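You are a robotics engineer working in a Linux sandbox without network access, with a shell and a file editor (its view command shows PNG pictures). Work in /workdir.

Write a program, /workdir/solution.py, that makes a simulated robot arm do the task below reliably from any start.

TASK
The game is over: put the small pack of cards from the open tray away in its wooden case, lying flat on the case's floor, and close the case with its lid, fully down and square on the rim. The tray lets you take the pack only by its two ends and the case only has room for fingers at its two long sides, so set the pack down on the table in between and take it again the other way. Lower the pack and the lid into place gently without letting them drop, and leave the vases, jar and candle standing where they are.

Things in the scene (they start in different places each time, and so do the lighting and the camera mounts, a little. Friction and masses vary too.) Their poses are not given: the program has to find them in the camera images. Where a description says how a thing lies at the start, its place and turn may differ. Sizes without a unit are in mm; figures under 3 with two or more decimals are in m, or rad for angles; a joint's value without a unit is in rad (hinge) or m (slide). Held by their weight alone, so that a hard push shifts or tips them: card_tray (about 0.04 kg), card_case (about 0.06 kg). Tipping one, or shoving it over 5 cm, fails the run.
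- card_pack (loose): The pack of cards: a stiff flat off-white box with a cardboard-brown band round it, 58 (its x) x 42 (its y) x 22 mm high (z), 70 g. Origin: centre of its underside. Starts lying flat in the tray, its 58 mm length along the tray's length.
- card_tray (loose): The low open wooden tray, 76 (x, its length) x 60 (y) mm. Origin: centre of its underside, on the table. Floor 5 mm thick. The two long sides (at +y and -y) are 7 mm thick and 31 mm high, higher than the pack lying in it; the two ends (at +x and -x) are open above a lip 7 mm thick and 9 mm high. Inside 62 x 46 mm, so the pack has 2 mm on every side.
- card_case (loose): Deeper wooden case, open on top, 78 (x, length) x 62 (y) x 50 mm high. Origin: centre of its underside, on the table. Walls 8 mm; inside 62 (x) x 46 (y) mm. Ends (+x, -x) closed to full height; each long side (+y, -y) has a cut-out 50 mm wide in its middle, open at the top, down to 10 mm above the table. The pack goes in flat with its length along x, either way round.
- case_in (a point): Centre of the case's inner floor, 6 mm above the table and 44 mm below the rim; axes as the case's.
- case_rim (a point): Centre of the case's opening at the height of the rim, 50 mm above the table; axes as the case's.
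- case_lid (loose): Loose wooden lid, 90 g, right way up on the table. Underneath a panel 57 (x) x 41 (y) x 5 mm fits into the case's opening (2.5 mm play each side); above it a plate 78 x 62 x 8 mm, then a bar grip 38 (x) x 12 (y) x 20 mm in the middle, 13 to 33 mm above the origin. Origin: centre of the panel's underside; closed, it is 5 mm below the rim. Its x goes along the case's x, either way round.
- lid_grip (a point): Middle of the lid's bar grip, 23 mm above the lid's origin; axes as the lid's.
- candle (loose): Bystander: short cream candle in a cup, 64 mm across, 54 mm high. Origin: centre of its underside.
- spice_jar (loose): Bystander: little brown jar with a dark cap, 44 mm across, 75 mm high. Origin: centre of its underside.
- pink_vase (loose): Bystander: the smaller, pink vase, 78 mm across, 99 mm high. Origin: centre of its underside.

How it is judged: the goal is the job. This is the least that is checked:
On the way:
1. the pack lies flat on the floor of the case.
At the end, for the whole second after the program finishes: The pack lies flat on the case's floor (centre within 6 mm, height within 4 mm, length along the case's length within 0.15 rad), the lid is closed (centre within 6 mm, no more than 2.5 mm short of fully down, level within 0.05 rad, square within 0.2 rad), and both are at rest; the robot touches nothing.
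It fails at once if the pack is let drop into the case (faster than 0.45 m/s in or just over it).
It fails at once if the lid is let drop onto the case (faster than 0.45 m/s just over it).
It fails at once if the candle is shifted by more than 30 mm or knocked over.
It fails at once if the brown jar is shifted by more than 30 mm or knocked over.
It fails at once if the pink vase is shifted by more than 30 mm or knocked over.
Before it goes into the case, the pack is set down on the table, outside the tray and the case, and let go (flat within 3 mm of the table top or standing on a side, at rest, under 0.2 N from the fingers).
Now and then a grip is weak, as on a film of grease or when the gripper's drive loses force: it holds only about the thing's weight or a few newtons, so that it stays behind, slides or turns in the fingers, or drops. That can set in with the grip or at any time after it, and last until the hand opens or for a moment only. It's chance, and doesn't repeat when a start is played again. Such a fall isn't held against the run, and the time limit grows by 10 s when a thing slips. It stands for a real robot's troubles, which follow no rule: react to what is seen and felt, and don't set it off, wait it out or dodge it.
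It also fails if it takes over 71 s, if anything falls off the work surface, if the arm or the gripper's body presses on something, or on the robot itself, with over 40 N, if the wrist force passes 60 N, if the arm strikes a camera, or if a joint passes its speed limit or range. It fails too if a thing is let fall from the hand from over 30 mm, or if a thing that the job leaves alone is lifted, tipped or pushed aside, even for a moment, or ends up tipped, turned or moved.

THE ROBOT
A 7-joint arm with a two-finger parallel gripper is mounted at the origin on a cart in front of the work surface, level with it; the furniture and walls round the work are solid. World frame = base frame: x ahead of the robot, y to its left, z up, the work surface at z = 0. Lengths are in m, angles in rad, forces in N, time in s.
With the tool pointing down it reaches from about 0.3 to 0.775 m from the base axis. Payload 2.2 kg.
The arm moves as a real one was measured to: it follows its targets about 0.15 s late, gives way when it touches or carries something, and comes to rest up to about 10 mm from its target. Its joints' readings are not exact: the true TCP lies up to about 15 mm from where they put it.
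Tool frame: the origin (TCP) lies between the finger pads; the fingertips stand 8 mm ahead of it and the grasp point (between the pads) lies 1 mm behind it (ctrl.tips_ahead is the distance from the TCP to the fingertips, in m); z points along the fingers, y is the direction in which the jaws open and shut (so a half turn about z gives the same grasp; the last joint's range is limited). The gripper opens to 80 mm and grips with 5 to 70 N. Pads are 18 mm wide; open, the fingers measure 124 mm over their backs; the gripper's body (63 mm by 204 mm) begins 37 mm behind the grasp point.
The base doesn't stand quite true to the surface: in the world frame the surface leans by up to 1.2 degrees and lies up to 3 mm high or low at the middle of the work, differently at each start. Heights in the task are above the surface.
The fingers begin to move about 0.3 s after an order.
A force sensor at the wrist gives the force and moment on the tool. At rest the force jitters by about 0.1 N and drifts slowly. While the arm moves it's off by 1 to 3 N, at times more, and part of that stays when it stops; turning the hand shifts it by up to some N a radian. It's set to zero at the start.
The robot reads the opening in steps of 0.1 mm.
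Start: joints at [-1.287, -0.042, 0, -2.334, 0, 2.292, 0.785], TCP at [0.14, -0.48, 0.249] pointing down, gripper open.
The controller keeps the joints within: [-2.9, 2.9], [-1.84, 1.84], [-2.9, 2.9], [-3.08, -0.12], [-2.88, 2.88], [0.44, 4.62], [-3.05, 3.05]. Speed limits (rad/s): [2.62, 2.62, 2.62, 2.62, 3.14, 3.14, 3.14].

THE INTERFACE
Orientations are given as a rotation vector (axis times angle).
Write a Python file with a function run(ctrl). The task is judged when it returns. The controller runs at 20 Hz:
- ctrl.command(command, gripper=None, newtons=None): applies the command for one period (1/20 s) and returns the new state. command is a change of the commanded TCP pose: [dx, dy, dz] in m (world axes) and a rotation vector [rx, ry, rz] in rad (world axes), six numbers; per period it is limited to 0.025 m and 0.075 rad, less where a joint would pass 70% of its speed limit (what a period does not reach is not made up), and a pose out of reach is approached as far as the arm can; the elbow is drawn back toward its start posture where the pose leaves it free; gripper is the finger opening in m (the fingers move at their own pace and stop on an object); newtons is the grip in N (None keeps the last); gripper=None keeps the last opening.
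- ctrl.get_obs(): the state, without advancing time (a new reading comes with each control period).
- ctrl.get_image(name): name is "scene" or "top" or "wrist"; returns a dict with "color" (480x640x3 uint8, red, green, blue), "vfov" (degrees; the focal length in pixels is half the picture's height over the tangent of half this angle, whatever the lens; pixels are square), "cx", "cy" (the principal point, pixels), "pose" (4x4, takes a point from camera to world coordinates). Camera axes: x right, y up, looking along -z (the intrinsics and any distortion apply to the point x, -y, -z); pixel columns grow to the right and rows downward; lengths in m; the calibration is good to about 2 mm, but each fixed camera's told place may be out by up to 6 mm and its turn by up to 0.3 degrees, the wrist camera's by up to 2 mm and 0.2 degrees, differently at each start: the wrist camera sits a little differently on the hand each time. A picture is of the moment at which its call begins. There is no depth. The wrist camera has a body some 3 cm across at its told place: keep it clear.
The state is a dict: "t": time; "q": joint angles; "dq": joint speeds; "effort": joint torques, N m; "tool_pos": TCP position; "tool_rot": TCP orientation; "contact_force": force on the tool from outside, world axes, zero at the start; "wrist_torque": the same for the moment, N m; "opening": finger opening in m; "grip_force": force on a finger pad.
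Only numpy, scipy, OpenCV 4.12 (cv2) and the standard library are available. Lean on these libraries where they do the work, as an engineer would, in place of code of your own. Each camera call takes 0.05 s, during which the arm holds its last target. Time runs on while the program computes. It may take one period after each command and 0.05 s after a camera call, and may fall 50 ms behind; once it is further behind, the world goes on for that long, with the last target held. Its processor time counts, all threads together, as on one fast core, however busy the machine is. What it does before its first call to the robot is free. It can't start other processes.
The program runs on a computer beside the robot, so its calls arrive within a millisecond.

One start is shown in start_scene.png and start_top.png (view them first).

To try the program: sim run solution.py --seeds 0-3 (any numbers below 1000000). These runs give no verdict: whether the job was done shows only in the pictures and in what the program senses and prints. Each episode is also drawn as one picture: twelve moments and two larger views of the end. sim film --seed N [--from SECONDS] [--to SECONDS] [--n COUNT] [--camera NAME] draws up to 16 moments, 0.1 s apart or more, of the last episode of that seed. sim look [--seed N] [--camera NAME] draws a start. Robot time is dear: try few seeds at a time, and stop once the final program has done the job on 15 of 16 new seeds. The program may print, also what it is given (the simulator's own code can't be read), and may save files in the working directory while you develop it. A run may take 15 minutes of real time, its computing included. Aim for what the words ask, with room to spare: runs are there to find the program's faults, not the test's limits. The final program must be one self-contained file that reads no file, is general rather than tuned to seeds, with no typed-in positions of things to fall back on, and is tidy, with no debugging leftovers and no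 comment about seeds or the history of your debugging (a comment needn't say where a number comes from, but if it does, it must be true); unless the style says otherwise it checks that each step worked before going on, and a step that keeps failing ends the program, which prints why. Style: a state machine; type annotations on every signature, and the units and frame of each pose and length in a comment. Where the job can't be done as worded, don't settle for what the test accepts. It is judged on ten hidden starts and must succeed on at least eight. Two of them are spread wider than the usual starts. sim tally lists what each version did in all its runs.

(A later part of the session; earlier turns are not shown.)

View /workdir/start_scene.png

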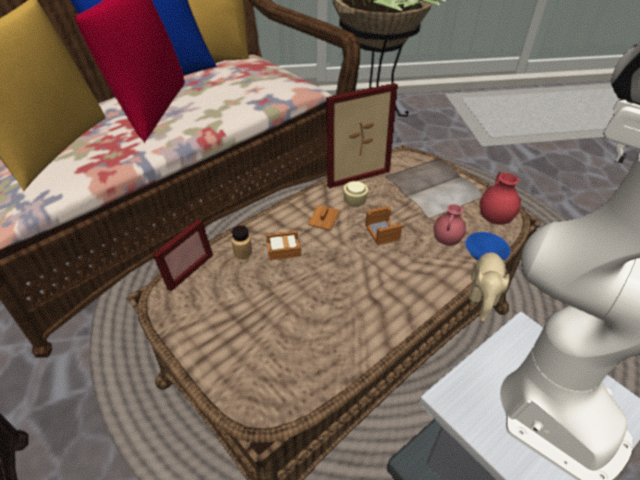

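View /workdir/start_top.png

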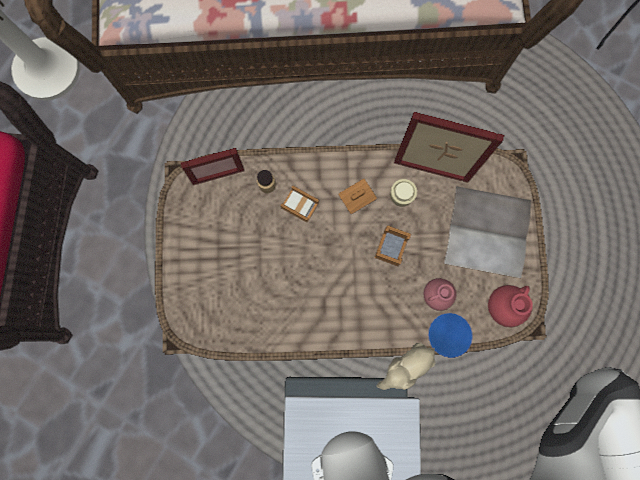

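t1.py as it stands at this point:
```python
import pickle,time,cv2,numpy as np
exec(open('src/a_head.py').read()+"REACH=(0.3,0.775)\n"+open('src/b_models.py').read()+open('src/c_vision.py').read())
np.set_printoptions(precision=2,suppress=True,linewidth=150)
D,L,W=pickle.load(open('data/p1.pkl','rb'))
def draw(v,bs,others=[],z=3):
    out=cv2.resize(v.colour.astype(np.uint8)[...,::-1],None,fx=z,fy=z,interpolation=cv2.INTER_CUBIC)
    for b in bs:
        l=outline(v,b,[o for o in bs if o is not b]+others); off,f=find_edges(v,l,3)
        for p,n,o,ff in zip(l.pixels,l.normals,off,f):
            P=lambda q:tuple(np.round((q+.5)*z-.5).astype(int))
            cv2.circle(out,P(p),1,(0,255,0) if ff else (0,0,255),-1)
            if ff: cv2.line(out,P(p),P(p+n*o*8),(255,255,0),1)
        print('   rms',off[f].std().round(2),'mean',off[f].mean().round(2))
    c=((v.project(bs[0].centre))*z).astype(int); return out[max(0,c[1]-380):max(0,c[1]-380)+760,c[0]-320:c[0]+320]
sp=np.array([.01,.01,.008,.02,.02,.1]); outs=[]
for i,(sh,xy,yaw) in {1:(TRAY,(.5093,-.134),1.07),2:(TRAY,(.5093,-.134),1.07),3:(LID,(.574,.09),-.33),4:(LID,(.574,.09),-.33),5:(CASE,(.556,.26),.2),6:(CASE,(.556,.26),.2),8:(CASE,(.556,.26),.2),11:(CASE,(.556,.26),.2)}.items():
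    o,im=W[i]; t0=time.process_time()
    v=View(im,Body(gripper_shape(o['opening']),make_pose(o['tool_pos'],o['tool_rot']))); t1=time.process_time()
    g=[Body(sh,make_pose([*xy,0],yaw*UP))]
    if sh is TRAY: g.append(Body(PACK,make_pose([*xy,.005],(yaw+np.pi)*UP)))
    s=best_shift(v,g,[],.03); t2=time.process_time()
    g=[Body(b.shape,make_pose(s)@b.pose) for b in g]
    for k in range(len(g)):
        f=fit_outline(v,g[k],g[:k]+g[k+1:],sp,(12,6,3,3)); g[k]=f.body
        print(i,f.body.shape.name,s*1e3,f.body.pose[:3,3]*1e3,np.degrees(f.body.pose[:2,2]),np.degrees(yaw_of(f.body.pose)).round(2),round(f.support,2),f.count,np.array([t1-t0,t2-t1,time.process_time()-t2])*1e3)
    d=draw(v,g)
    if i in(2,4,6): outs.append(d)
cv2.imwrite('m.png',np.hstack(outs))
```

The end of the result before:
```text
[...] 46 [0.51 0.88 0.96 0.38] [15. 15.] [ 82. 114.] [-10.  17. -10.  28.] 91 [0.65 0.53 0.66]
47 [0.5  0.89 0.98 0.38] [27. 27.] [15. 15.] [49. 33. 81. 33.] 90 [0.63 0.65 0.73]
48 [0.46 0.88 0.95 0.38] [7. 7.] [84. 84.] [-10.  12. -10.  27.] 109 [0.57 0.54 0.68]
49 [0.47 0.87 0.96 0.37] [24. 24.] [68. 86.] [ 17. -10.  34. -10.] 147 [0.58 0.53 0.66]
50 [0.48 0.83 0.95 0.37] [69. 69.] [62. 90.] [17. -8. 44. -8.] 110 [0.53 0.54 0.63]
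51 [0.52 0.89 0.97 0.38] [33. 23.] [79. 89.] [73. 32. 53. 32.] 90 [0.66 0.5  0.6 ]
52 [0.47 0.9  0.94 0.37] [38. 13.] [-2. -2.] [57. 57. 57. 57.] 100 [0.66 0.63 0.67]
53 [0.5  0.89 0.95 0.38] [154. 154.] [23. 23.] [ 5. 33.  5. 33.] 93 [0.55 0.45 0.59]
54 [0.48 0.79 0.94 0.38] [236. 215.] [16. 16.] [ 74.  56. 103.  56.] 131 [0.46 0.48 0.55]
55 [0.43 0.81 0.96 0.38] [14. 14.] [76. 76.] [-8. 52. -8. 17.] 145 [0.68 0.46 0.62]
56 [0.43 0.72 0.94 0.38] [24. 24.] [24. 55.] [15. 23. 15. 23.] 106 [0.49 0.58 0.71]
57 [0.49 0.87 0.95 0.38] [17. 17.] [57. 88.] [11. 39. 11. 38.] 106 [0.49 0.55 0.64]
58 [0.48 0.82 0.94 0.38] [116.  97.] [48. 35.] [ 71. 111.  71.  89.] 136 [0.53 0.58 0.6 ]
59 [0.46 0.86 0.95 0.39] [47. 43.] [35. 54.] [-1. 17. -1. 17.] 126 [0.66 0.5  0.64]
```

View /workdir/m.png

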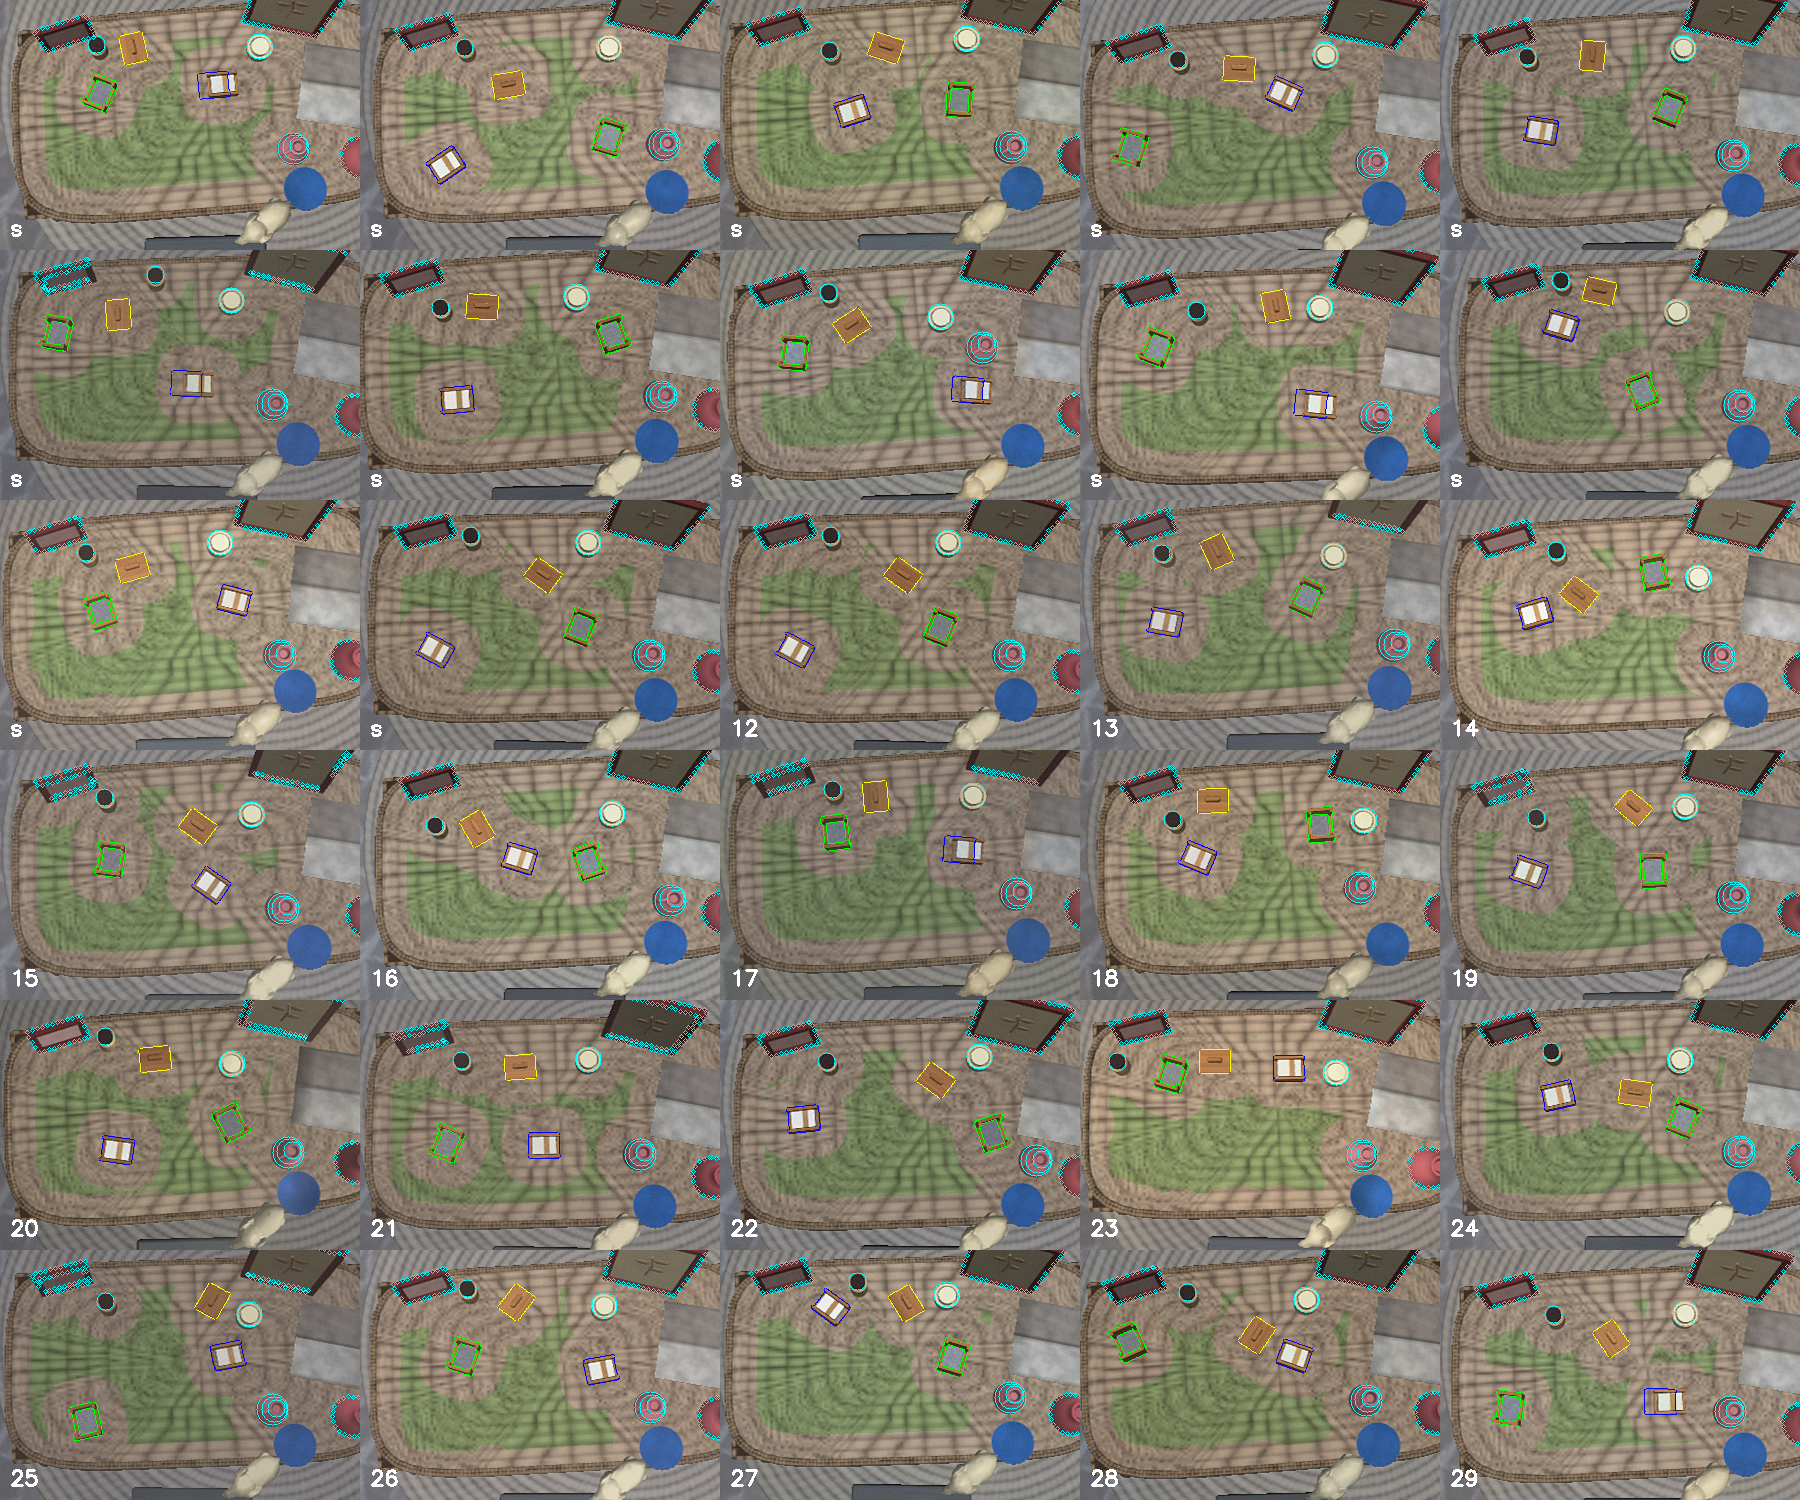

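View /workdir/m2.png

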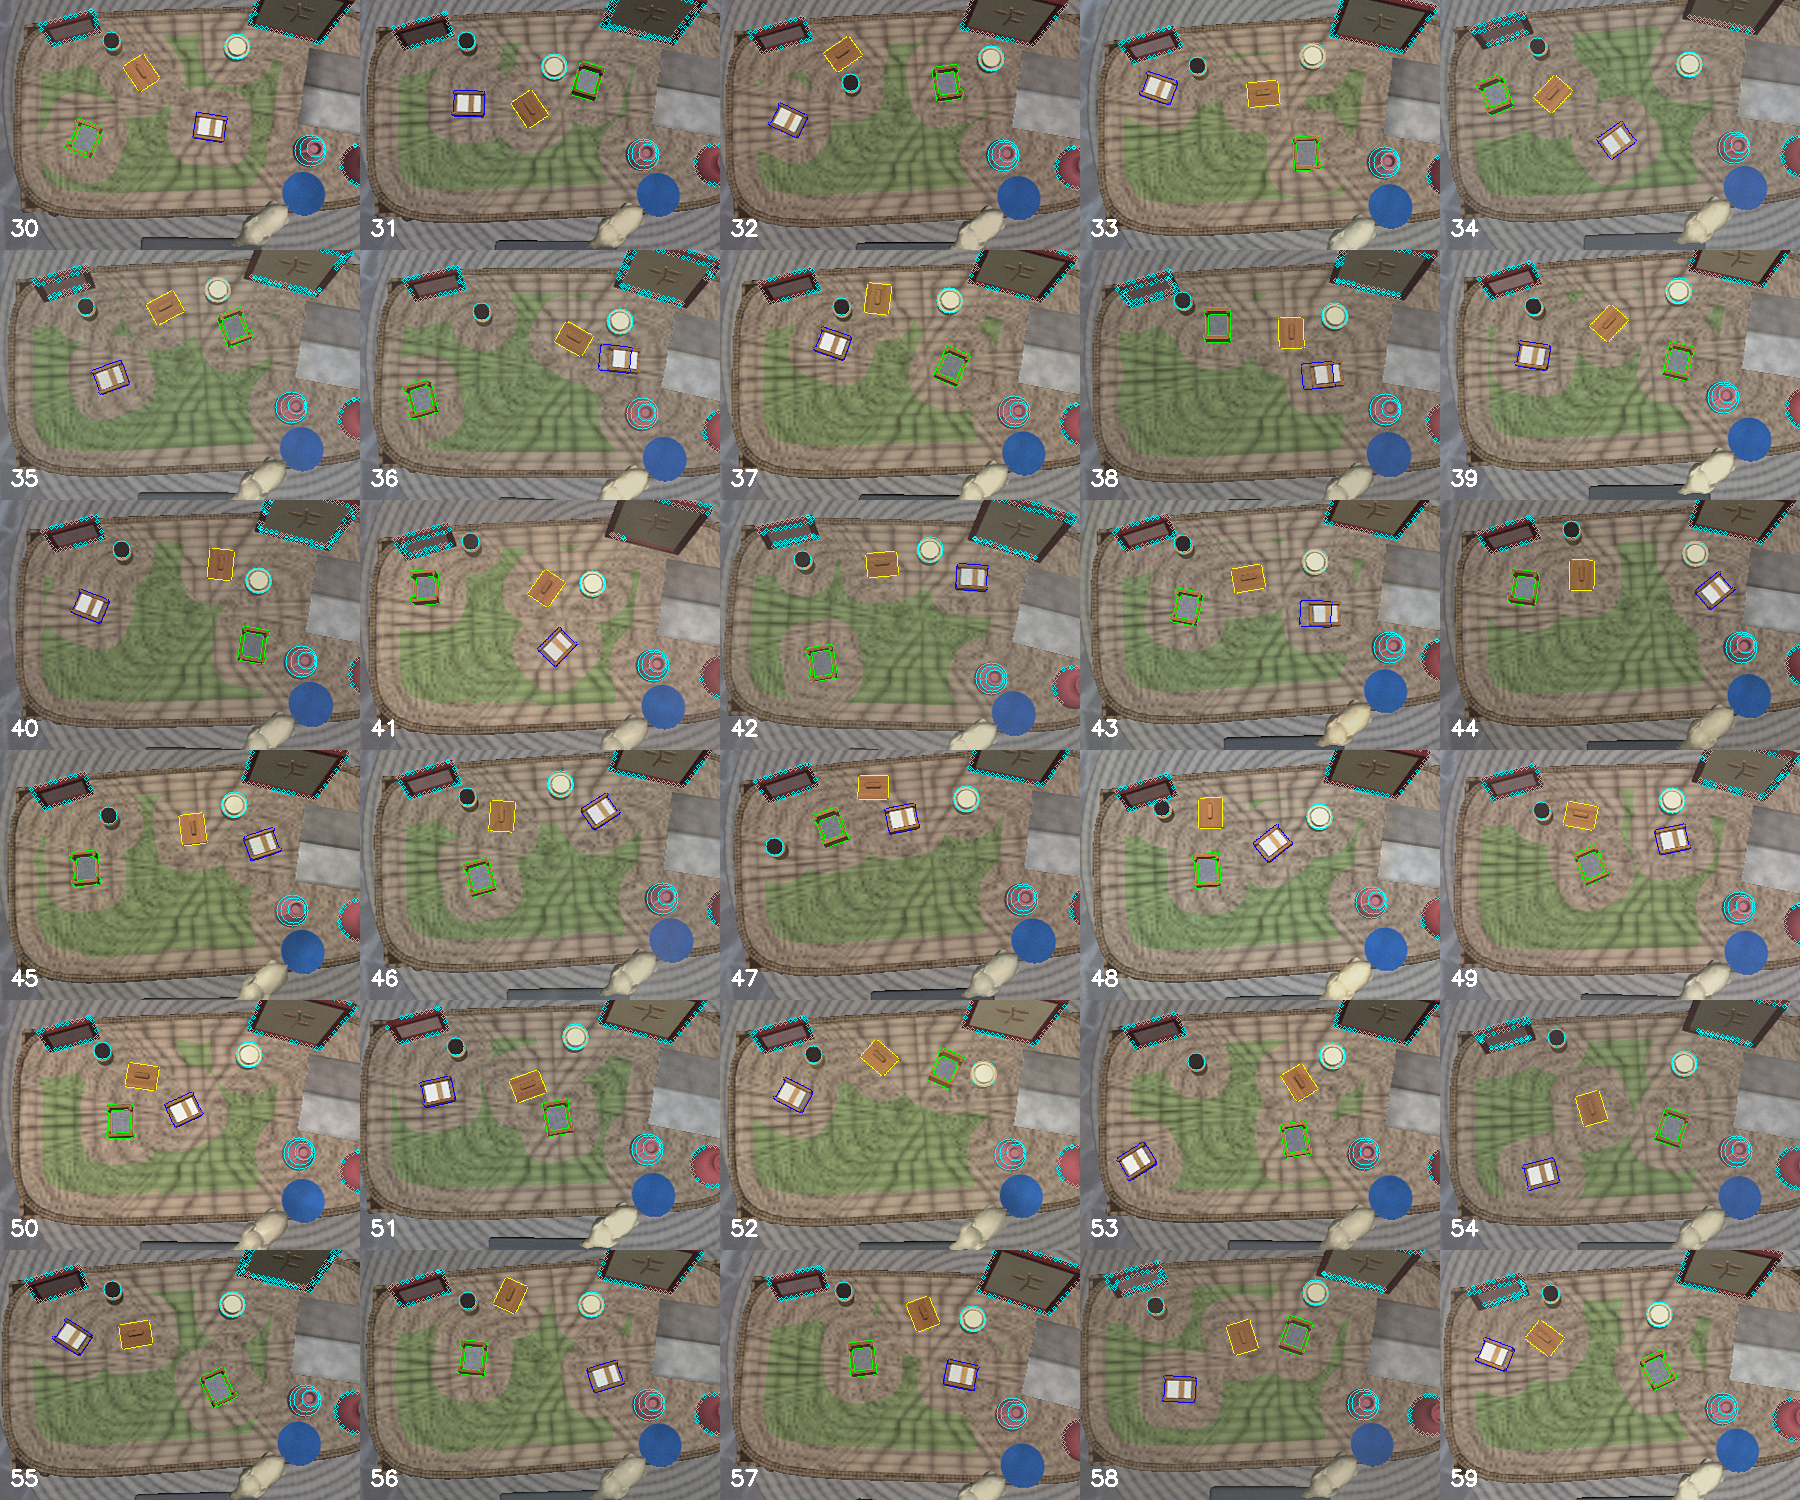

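```bash
cd /workdir; cat > ident.py <<'E'
import pickle,cv2,numpy as np
exec(open('src/a_head.py').read())
np.set_printoptions(precision=4,suppress=True,linewidth=150)
DH=[(0,.333,0),(0,0,-1),(0,.316,1),(.0825,0,1),(-.0825,.384,-1),(0,0,1),(.088,0,1)]
def fk(q):
    T=np.eye(4);F=[]
    for (a,d,al),t in zip(DH,q):
        T=T@make_pose([a,0,0],[al*np.pi/2,0,0])@make_pose([0,0,d],[0,0,t]);F.append(T)
    T=T@make_pose([0,0,.107+.1034],[0,0,-np.pi/4])
    return T,np.array([np.r_[np.cross(f[:3,2],T[:3,3]-f[:3,3]),f[:3,2]] for f in F]).T
def plot(series,name,t):
    H=160;W=1600;im=np.full((H*len(series),W,3),255,np.uint8)
    for k,(ys,sc) in enumerate(series):
        cv2.line(im,(0,H*k+H//2),(W,H*k+H//2),(200,200,200));cv2.putText(im,'%g'%sc,(2,H*k+14),0,.45,(0,0,0));cv2.line(im,(0,H*k),(W,H*k),(0,0,0))
        for y,c in zip(ys,[(255,0,0),(0,0,255),(0,160,0),(0,0,0)]):
            cv2.polylines(im,[np.c_[(t-t[0])/(t[-1]-t[0])*W,H*k+H/2-np.clip(y/sc,-1,1)*H/2].astype(np.int32)],False,c,1,cv2.LINE_AA)
    for s in range(int(t[0])+1,int(t[-1])+1):
        x=int((s-t[0])/(t[-1]-t[0])*W); cv2.line(im,(x,0),(x,im.shape[0]),(235,235,235)); cv2.putText(im,str(s),(x,im.shape[0]-4),0,.35,(0,0,0))
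    cv2.imwrite(name,im)
if __name__=='__main__':
    D,L,W=pickle.load(open('data/p1.pkl','rb'))
    for l in L[::100]: print(difference(fk(l['q'])[0],make_pose(l['tool_pos'],l['tool_rot'])),l['q'])
    q=np.array([l['q'] for l in L]);t=np.array([l['t'] for l in L]);qc=[];x=q[0].copy()
    for l in L:
        for _ in range(4):
            T,J=fk(x);Ji=np.linalg.pinv(J);x=x+Ji@difference(hand_pose(l['cmd'],l['yaw']),T)
            n=np.linalg.svd(J)[2][-1]; x=x+n*(l['q'][2]-x[2])/n[2]
        qc.append(x)
    qc=np.array(qc);v=np.gradient(qc,t,axis=0)
    d=np.array([np.interp(t-.15,t,qc[:,j]) for j in range(7)]).T
    vd=np.gradient(d,t,axis=0)
    for j in range(7):
        m=np.abs(vd[:,j])>.02
        A=np.c_[np.sign(vd[m,j]),vd[m,j],np.ones(m.sum())]
        if m.sum()>5: print(j+1,np.linalg.lstsq(A,(d-q)[m,j],rcond=None)[0])
    plot([([(d-q)[:,j],vd[:,j]*.05],.03) for j in range(7)],'m.png',t)
E
python3 ident.py
```

View /workdir/m.png

```text
[ 0.     -0.      0.0008  0.     -0.      0.    ] [-1.2871 -0.0424  0.0002 -2.3364  0.      2.2924  0.7854]
[ 0.     -0.      0.0008  0.     -0.      0.    ] [-0.3206  0.1807  0.0851 -2.3368 -0.0071  2.4998  0.9725]
[-0.     -0.      0.0008 -0.     -0.      0.    ] [ 0.0359  0.3528  0.1187 -2.1276 -0.0503  2.4934  1.2709]
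[0.     0.     0.0008 0.     0.     0.    ] [ 0.3519  0.5397  0.0844 -1.9828 -0.0729  2.5025  1.0817]
[-0.      0.      0.0008 -0.      0.      0.    ] [ 0.4069  0.41    0.0303 -1.9717 -0.0326  2.391   1.0525]
1 [ 0.011   0.0608 -0.0173]
2 [0.0033 0.0661 0.0015]
3 [-0.    -0.147  0.   ]
4 [-0.0019  0.1246  0.0002]
5 [ 0.0006  0.1136 -0.0082]
6 [0.0032 0.0724 0.0009]
7 [ 0.0069  0.1066 -0.0041]
```

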